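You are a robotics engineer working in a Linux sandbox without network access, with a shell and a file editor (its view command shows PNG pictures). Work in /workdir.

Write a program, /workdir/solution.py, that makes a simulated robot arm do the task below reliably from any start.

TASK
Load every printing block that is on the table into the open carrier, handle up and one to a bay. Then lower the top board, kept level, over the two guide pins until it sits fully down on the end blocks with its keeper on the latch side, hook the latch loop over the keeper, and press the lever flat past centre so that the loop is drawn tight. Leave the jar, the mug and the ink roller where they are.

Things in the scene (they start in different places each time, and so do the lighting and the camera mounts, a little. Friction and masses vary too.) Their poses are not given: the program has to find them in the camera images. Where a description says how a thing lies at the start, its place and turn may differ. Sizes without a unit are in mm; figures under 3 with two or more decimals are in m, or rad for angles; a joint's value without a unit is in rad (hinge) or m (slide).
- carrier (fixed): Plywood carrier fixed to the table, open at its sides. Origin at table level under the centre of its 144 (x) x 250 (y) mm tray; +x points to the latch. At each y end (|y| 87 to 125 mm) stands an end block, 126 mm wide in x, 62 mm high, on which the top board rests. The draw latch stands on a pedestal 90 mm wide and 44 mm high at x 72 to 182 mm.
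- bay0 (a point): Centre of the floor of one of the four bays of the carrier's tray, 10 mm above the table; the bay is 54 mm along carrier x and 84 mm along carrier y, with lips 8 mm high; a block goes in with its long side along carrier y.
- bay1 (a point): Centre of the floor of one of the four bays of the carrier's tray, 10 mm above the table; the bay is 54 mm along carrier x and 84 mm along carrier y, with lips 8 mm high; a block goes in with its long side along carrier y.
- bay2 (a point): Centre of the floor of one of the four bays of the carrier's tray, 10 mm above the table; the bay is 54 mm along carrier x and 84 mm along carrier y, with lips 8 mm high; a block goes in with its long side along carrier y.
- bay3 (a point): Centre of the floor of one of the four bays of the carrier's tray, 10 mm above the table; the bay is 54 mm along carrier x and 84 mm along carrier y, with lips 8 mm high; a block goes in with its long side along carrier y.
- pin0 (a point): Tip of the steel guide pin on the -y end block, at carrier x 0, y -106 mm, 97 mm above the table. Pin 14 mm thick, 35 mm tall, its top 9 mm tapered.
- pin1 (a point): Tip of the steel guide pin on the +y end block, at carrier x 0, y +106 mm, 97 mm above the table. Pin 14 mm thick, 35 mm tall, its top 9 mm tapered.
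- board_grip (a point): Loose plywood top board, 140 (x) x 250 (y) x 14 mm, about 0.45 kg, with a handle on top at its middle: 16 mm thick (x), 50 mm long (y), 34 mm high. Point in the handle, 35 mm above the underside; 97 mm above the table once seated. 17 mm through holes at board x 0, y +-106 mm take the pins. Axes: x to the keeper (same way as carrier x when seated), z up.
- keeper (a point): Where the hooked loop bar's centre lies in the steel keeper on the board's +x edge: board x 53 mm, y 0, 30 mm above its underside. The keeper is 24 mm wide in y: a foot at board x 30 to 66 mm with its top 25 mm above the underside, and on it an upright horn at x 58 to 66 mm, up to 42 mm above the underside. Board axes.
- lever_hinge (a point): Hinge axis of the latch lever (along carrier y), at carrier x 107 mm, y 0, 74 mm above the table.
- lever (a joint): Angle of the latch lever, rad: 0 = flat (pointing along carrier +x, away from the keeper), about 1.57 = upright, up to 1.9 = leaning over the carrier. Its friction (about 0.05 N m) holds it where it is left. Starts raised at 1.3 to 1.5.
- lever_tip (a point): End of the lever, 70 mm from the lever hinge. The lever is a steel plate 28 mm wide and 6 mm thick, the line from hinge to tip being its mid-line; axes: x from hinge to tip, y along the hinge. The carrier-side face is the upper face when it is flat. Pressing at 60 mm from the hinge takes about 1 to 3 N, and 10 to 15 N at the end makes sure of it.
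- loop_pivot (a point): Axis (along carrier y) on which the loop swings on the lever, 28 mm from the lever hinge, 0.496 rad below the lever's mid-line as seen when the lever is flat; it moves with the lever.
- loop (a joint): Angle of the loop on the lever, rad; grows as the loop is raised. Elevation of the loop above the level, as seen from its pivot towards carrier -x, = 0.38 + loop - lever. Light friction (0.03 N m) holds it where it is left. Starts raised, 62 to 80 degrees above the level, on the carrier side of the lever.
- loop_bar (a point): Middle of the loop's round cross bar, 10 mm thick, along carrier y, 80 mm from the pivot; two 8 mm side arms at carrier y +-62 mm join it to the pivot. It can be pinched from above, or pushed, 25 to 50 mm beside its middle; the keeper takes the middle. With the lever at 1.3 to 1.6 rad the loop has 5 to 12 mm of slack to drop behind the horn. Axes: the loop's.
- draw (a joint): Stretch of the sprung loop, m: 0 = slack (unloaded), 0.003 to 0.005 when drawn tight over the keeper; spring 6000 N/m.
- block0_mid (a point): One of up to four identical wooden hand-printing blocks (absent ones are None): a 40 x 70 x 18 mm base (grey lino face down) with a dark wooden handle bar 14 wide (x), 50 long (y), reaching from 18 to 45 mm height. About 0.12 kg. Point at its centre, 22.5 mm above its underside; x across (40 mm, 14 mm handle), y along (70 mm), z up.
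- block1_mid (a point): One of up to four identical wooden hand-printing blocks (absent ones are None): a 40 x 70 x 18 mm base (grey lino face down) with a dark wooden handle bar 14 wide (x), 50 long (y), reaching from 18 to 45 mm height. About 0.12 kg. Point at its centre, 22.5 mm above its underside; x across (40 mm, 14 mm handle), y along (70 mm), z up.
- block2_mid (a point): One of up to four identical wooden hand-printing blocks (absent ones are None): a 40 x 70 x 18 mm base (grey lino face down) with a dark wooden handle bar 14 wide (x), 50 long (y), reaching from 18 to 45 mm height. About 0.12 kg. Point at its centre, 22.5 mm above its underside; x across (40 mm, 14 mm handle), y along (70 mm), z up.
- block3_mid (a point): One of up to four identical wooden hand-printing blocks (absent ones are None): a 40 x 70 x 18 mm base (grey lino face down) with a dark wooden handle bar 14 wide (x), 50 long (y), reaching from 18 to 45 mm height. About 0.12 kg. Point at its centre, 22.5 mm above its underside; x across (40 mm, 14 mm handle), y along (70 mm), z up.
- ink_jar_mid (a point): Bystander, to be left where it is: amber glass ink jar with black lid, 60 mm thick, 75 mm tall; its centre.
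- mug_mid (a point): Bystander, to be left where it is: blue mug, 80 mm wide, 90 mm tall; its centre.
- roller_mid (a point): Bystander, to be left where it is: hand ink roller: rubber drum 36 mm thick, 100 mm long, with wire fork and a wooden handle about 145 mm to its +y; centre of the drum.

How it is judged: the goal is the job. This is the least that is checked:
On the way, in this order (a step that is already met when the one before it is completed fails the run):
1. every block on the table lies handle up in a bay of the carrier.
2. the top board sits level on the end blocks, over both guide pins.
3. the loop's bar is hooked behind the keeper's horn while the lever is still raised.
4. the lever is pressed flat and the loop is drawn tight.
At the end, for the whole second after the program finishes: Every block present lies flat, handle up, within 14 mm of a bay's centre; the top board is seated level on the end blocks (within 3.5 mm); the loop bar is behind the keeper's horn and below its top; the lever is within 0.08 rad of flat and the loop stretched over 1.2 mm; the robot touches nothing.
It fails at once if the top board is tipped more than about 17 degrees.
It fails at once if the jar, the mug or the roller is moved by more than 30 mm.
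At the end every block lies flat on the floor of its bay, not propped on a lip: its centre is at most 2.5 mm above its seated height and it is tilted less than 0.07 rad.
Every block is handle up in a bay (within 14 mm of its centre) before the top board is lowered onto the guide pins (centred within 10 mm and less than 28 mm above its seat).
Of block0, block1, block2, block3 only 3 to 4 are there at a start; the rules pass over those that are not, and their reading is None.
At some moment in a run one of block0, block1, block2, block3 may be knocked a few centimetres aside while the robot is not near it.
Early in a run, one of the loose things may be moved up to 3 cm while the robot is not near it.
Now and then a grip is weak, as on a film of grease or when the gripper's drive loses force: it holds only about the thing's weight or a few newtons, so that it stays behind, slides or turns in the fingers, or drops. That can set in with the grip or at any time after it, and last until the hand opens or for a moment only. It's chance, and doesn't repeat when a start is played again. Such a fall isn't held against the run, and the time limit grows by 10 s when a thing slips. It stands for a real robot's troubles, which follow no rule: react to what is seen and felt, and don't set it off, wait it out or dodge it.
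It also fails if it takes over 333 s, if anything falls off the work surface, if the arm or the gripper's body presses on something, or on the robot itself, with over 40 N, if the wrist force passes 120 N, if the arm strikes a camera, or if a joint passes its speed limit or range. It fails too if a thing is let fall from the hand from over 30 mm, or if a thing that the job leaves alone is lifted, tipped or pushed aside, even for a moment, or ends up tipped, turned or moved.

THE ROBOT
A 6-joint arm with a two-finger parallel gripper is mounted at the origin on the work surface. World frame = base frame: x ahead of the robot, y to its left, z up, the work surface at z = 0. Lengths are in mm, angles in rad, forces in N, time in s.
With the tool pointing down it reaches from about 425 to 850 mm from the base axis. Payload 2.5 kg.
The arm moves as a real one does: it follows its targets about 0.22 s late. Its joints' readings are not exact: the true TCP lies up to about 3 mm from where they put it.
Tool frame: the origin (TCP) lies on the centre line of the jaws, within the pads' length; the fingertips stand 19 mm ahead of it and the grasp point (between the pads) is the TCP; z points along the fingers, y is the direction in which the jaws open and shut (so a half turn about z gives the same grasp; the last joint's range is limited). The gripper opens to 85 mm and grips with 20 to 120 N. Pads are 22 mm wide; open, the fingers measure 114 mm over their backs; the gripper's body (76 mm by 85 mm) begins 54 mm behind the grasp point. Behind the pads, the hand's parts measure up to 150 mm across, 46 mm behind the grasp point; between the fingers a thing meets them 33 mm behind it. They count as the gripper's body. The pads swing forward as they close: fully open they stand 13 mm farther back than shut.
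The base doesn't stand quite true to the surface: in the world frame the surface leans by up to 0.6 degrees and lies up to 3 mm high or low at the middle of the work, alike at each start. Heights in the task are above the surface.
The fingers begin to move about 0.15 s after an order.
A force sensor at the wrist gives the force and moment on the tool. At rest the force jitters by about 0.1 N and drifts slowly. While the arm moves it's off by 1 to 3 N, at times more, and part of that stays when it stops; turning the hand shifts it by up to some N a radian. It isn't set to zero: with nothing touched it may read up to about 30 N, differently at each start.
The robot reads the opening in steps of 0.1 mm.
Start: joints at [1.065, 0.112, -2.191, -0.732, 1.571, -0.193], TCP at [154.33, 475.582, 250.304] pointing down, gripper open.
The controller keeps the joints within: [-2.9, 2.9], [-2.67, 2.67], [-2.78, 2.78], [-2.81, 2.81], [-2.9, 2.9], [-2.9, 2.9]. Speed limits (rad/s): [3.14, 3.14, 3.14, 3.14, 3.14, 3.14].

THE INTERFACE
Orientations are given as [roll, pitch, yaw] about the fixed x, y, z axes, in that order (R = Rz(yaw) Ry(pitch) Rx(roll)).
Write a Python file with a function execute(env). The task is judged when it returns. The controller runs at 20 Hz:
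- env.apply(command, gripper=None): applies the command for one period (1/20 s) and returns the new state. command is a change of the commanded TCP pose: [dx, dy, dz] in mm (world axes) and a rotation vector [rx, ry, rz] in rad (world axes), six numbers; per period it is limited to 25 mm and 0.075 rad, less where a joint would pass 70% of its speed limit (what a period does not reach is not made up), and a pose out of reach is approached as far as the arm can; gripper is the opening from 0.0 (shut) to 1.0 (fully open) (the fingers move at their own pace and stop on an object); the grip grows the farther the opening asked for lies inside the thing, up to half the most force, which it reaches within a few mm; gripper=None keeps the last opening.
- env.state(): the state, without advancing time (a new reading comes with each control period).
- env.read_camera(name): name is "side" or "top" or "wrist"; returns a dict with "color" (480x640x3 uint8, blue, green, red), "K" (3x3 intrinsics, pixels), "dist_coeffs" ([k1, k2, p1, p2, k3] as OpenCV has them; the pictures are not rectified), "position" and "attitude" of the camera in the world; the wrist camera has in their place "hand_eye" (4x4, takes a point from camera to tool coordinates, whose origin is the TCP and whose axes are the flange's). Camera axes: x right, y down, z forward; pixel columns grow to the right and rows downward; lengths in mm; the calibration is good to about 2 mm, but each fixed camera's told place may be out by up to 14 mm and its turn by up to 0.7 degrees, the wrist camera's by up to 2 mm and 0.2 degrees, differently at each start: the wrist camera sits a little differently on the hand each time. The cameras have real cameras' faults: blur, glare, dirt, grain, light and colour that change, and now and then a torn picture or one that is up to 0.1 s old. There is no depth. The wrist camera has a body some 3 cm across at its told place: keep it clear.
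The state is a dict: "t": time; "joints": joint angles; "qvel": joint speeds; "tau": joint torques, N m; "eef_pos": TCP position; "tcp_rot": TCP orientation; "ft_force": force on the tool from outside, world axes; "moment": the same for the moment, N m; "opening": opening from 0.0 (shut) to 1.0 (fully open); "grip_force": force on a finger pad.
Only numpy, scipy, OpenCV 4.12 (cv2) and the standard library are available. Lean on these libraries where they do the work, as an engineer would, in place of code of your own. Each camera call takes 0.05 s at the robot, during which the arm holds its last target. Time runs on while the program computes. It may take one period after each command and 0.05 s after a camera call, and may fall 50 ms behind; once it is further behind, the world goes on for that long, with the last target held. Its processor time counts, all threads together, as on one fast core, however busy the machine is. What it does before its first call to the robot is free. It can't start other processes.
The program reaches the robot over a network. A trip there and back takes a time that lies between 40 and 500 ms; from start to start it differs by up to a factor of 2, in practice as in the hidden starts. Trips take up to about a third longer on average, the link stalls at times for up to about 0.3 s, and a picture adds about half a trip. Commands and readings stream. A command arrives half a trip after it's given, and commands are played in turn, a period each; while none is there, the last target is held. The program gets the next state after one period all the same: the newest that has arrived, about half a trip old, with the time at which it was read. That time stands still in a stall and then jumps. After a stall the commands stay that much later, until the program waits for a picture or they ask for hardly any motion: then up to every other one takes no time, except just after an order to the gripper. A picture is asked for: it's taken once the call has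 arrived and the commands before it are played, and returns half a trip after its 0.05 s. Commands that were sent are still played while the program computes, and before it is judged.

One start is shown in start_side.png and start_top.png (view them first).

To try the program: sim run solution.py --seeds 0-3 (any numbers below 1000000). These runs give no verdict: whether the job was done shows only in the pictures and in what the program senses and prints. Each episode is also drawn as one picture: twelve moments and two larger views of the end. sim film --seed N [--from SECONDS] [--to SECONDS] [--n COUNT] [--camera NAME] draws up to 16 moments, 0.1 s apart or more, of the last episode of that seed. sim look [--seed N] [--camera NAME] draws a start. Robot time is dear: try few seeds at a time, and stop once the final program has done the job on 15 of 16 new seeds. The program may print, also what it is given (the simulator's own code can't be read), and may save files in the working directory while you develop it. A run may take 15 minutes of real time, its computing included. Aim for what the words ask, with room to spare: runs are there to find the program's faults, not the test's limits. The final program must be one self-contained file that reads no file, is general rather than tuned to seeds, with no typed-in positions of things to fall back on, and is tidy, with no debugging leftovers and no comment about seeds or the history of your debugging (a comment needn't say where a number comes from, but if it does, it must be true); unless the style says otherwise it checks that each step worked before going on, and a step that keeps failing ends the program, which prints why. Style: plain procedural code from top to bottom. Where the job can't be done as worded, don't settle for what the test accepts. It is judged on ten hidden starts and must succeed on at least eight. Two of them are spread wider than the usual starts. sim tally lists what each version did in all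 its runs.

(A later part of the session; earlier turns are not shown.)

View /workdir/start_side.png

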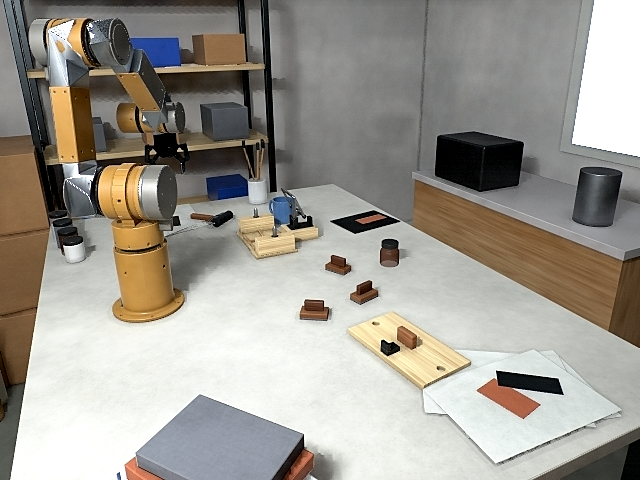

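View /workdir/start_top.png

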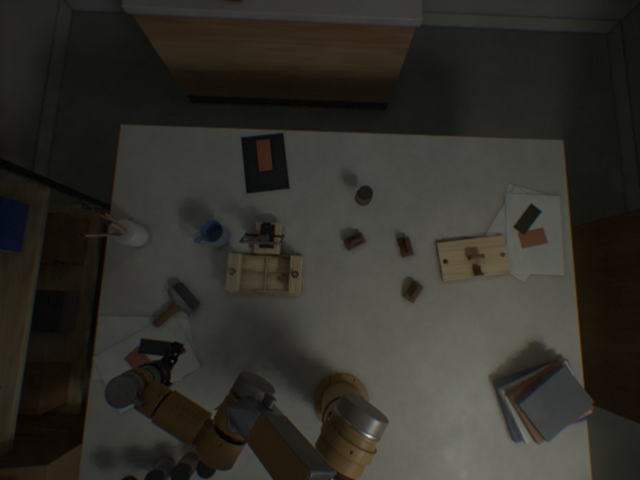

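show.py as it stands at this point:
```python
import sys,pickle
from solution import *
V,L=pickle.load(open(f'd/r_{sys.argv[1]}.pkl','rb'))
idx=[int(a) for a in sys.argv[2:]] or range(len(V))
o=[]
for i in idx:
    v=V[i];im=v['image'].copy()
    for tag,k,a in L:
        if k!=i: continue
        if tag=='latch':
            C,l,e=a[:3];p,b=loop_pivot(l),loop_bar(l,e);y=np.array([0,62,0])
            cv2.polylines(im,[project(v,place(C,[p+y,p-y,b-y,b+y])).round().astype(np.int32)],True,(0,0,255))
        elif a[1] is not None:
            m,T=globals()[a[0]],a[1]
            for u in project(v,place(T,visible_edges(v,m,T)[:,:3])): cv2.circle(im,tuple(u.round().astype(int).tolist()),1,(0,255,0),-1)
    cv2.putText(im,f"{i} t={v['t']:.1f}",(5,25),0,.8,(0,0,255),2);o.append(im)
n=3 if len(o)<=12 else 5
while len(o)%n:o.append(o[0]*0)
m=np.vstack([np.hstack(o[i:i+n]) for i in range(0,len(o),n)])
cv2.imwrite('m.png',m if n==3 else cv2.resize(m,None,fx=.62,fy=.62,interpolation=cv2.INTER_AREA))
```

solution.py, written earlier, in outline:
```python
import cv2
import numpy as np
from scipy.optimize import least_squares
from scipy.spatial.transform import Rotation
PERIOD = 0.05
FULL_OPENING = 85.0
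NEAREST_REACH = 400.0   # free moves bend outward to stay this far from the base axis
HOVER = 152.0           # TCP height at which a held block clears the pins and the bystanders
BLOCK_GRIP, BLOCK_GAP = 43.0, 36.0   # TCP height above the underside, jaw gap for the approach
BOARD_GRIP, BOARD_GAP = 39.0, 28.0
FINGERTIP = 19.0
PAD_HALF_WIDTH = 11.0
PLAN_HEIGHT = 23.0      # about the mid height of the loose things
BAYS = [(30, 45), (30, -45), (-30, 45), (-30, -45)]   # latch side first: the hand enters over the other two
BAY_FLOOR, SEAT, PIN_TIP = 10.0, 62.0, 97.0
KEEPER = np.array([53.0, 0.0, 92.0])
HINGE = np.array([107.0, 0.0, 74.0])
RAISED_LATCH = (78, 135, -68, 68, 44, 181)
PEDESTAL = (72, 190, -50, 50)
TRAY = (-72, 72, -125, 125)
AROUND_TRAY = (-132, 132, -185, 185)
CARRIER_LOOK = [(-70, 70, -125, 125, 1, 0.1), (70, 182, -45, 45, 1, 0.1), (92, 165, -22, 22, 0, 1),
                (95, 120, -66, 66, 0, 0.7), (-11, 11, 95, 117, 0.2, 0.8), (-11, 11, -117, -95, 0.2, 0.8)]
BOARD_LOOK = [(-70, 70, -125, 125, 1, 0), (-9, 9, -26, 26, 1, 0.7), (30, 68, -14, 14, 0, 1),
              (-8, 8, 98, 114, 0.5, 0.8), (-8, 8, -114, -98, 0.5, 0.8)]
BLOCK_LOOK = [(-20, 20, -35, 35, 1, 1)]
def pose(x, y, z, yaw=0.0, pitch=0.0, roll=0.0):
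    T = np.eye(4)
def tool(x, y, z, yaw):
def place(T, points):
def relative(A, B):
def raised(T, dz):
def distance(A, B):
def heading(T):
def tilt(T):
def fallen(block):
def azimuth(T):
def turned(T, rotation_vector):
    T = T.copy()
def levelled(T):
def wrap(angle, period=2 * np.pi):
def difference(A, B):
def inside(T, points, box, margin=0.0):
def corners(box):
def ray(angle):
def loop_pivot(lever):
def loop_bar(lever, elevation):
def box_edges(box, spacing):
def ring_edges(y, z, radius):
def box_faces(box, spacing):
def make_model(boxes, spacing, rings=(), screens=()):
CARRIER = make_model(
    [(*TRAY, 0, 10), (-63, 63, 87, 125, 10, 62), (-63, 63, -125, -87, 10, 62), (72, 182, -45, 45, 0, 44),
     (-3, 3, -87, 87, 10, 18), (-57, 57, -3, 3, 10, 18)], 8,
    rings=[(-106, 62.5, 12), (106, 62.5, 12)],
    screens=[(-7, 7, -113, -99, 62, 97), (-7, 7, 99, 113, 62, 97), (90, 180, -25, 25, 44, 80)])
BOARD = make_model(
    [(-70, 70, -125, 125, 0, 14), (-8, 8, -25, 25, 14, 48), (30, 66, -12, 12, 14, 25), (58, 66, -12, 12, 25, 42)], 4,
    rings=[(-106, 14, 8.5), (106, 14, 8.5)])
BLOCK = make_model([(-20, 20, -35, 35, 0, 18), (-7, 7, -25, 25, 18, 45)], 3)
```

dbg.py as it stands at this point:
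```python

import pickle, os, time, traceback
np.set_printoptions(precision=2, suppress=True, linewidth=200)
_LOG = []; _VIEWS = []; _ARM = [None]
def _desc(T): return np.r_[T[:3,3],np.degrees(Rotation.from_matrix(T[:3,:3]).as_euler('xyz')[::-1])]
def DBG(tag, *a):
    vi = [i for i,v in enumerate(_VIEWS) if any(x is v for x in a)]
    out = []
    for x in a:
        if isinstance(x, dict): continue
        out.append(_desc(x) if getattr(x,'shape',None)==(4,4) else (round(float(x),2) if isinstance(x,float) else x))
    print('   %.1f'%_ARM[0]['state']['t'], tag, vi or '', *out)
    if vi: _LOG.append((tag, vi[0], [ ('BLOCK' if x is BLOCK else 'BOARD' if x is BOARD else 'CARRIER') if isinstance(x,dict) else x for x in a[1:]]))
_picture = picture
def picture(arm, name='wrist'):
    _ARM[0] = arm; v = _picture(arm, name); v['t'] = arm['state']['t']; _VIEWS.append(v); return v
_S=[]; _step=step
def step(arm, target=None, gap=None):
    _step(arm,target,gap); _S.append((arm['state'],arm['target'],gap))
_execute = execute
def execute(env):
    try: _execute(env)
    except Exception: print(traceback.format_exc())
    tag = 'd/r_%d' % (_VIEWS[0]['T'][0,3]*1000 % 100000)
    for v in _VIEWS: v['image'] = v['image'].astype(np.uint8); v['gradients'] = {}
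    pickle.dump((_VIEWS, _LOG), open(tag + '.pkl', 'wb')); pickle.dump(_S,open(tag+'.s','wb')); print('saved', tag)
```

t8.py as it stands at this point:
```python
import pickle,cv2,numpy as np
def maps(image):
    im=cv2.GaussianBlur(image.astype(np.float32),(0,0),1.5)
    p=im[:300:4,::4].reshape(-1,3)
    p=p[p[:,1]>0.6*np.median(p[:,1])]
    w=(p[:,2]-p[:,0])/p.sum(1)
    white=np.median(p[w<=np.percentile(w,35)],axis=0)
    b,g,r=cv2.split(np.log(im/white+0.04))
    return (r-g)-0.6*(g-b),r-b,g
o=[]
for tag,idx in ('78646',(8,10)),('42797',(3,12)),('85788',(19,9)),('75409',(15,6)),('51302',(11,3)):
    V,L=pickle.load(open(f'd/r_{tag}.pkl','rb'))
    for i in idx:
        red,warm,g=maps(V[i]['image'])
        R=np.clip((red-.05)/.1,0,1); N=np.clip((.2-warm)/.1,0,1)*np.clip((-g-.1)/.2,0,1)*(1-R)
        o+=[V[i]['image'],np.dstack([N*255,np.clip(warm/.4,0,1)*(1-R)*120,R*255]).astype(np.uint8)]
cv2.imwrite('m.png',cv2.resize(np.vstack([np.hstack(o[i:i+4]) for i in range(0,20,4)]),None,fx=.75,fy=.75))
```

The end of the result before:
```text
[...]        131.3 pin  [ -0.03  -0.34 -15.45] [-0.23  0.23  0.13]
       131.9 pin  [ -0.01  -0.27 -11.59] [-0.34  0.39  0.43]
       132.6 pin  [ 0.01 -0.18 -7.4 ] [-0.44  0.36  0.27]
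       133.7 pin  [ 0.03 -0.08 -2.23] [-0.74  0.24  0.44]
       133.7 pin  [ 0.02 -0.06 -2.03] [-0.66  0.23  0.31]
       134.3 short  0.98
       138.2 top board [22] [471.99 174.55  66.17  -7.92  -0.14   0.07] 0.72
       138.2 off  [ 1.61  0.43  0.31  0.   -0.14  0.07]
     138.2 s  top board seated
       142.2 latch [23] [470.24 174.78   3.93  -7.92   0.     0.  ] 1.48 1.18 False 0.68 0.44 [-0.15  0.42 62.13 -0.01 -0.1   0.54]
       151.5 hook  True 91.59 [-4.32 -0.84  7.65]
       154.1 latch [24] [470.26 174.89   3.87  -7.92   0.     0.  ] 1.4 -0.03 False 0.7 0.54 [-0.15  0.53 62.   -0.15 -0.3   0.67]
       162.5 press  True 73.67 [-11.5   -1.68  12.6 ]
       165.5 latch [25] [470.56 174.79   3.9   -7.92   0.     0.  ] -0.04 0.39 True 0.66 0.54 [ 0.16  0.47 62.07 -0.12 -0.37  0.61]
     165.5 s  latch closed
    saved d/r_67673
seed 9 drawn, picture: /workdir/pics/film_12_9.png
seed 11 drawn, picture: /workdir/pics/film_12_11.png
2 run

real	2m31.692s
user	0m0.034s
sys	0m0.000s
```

```bash
cd /workdir; python3 - <<'E'
s=open('dbg.py').read()
s=s.replace("v['image'] = v['image'].astype(np.uint8); v['gradients'] = {}","v['image'] = v['image'].astype(np.uint8); v['gradients'] = {}; v.pop('wood',0); v.pop('lino',0)")
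s=s.replace("    print('   %.1f'","    if tag not in QUIET and not (tag=='found' and a[3]<.8): print('   %.1f'")
s+="\nQUIET=()\n"
open('dbg.py','w').write(s)
E
cat > t9.py <<'E'
import solution,pickle
from solution import *
np.set_printoptions(precision=2,suppress=True)
def desc(T): return np.r_[T[:3,3],np.degrees([heading(T)])]
for tag,C,idx in ('67673',pose(470.33,174.35,3.86,np.radians(-7.92)),(1,2,4,5,7,8,10,11,17,18,19)),('85788',pose(495.96,279.39,6,-.048),(1,2,4,5,7,8,15,16,18,19)),('51302',pose(386.77,275.06,4.3,.162),(1,2,4,5,7,8,10,11)),('75409',pose(533.89,253.54,4.69,np.radians(-6.2)),(1,2,4,5,7,8,11,12,14,15,17)):
    V,L=pickle.load(open(f'd/r_{tag}.pkl','rb'));print(tag)
    for i in idx:
        v=V[i];v['image']=v['image'].astype(np.float32)
        oth=[(a[1],BLOCK['solids']) for t,k,a in L if k==i and a[0]=='BLOCK']
        T,s=fit([v],CARRIER,C,(3,3,3,.01,.004,.004),oth);print(i,relative(C,v['tool'])[:3,3].round(),desc(relative(C,T)),round(s,2),[desc(relative(T,o[0])) for o in oth if o[0][2,3]<50][:2])
E
python3 t9.py; python3 show.py 67673 4 5 7 8 19 21
```

View /workdir/m.png

```text
67673
1 [ 29.  36. 286.] [-0.01 -0.18  0.51 -0.04] 0.63 []
2 [  0.  35. 235.] [ 0. -0. -0. -0.] 0.58 []
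4 [ 30.  45. 148.] [-0.79 -1.54 -2.56 -0.1 ] 0.73 []
5 [ 15.  30. 162.] [-0.69 -0.17 -1.12 -0.19] 0.67 [array([32.73, 46.69, 11.08,  0.45])]
7 [ 30. -45. 148.] [-1.21 -0.68 -0.04  0.17] 0.55 []
8 [ 15. -60. 162.] [-1.27 -0.16  0.77  0.14] 0.57 [array([ 33.69, -43.41,   9.13,   0.04])]
10 [-30.  45. 148.] [-0.41 -0.91 -1.55 -0.11] 0.58 []
11 [-15.  30. 162.] [-0.34  0.29  0.39 -0.13] 0.57 [array([-27.9 ,  46.  ,  10.14,   0.25])]
17 [-30. -45. 148.] [-1.15 -0.16  0.56 -0.26] 0.43 []
18 [-15. -60. 162.] [-1.17  0.32  1.45  0.04] 0.63 [array([-26.59, -45.52,   8.74,  -0.35])]
19 [ -0.  -5. 235.] [-0.4   0.22  0.69  0.05] 0.59 [array([33.25, 46.6 ,  9.24,  0.17]), array([ 34.28, -44.6 ,   9.31,   0.89])]
85788
1 [  8.  16. 284.] [ 0.05 -0.39  0.14 -0.01] 0.65 []
2 [  0.  35. 235.] [-0.    0.01  0.03  0.01] 0.66 []
4 [ -8.  45. 146.] [-0.5  -0.02 -1.39 -0.12] 0.79 []
5 [ -8.  45. 146.] [-0.11 -0.01 -1.35 -0.05] 0.8 [array([33.58, 45.67,  9.94,  0.49])]
7 [ -8. -45. 146.] [-0.96 -0.48 -0.13 -0.11] 0.61 []
8 [ -8. -45. 146.] [-0.79 -0.41 -0.8  -0.11] 0.68 [array([ 33.71, -38.97,  10.01,   0.61])]
15 [-30.  45. 146.] [-0.32  0.25 -0.91 -0.16] 0.78 []
16 [-30.  45. 146.] [ 0.07  0.23 -1.12 -0.07] 0.75 [array([-27.52,  43.1 ,  10.01,   0.51])]
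18 [-30. -45. 146.] [-0.96 -0.2  -0.38 -0.18] 0.68 []
19 [-30. -45. 146.] [-0.92  0.19 -0.16  0.05] 0.63 [array([-26.03, -44.45,   9.69,   0.21])]
51302
1 [ 11.  30. 286.] [ 0.07 -0.    0.45  0.1 ] 0.7 []
2 [  0.  35. 235.] [ 0.    0.02 -0.03  0.01] 0.69 []
4 [ -8.  45. 148.] [-0.7  -0.57 -2.69 -0.29] 0.61 []
5 [ -8.  45. 148.] [-0.09 -0.64 -2.51 -0.16] 0.74 [array([32.89, 46.26, 13.54,  0.39])]
7 [ -8. -45. 148.] [-1.07 -0.46 -0.04 -0.11] 0.69 []
8 [ -8. -45. 148.] [-1.02 -0.22 -0.02 -0.04] 0.73 [array([ 31.89, -43.46,  12.56,  -0.09])]
10 [-30.  45. 148.] [-0.24 -0.21 -1.16 -0.18] 0.74 []
11 [-30.  45. 148.] [ 0.19 -0.4  -1.96 -0.11] 0.69 [array([-27.51,  45.82,  13.16,   0.43])]
75409
1 [ 20.  32. 285.] [ 0.11 -0.4   0.68  0.09] 0.63 []
2 [  0.  35. 236.] [ 0.    0.01 -0.02  0.01] 0.6 []
4 [ -8.  45. 147.] [ 0.19 -0.29 -0.48  0.08] 0.58 []
5 [ -8.  45. 147.] [ 0.28 -0.3  -1.76 -0.04] 0.69 [array([32.29, 48.42, 12.31,  0.5 ])]
7 [ -8. -45. 147.] [-0.81 -0.34  0.55  0.05] 0.59 []
8 [ -8. -45. 147.] [-0.86 -0.02  0.93  0.26] 0.53 [array([ 31.81, -47.58,  10.47,   0.5 ])]
11 [-30.  45. 147.] [-0.13  0.12 -0.73 -0.04] 0.56 []
12 [-30.  45. 147.] [ 0.38  0.06 -1.2  -0.01] 0.62 [array([-28.56,  45.38,  10.3 ,   0.3 ])]
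14 [-30. -45. 147.] [-0.98 -0.03  0.56  0.16] 0.44 []
15 [-30. -45. 147.] [-0.98 -0.06 -0.17 -0.03] 0.51 [array([-26.96, -44.56,  10.15,   0.46])]
17 [ -3.  -0. 164.] [-0.33  0.1   0.35  0.29] 0.58 []
```

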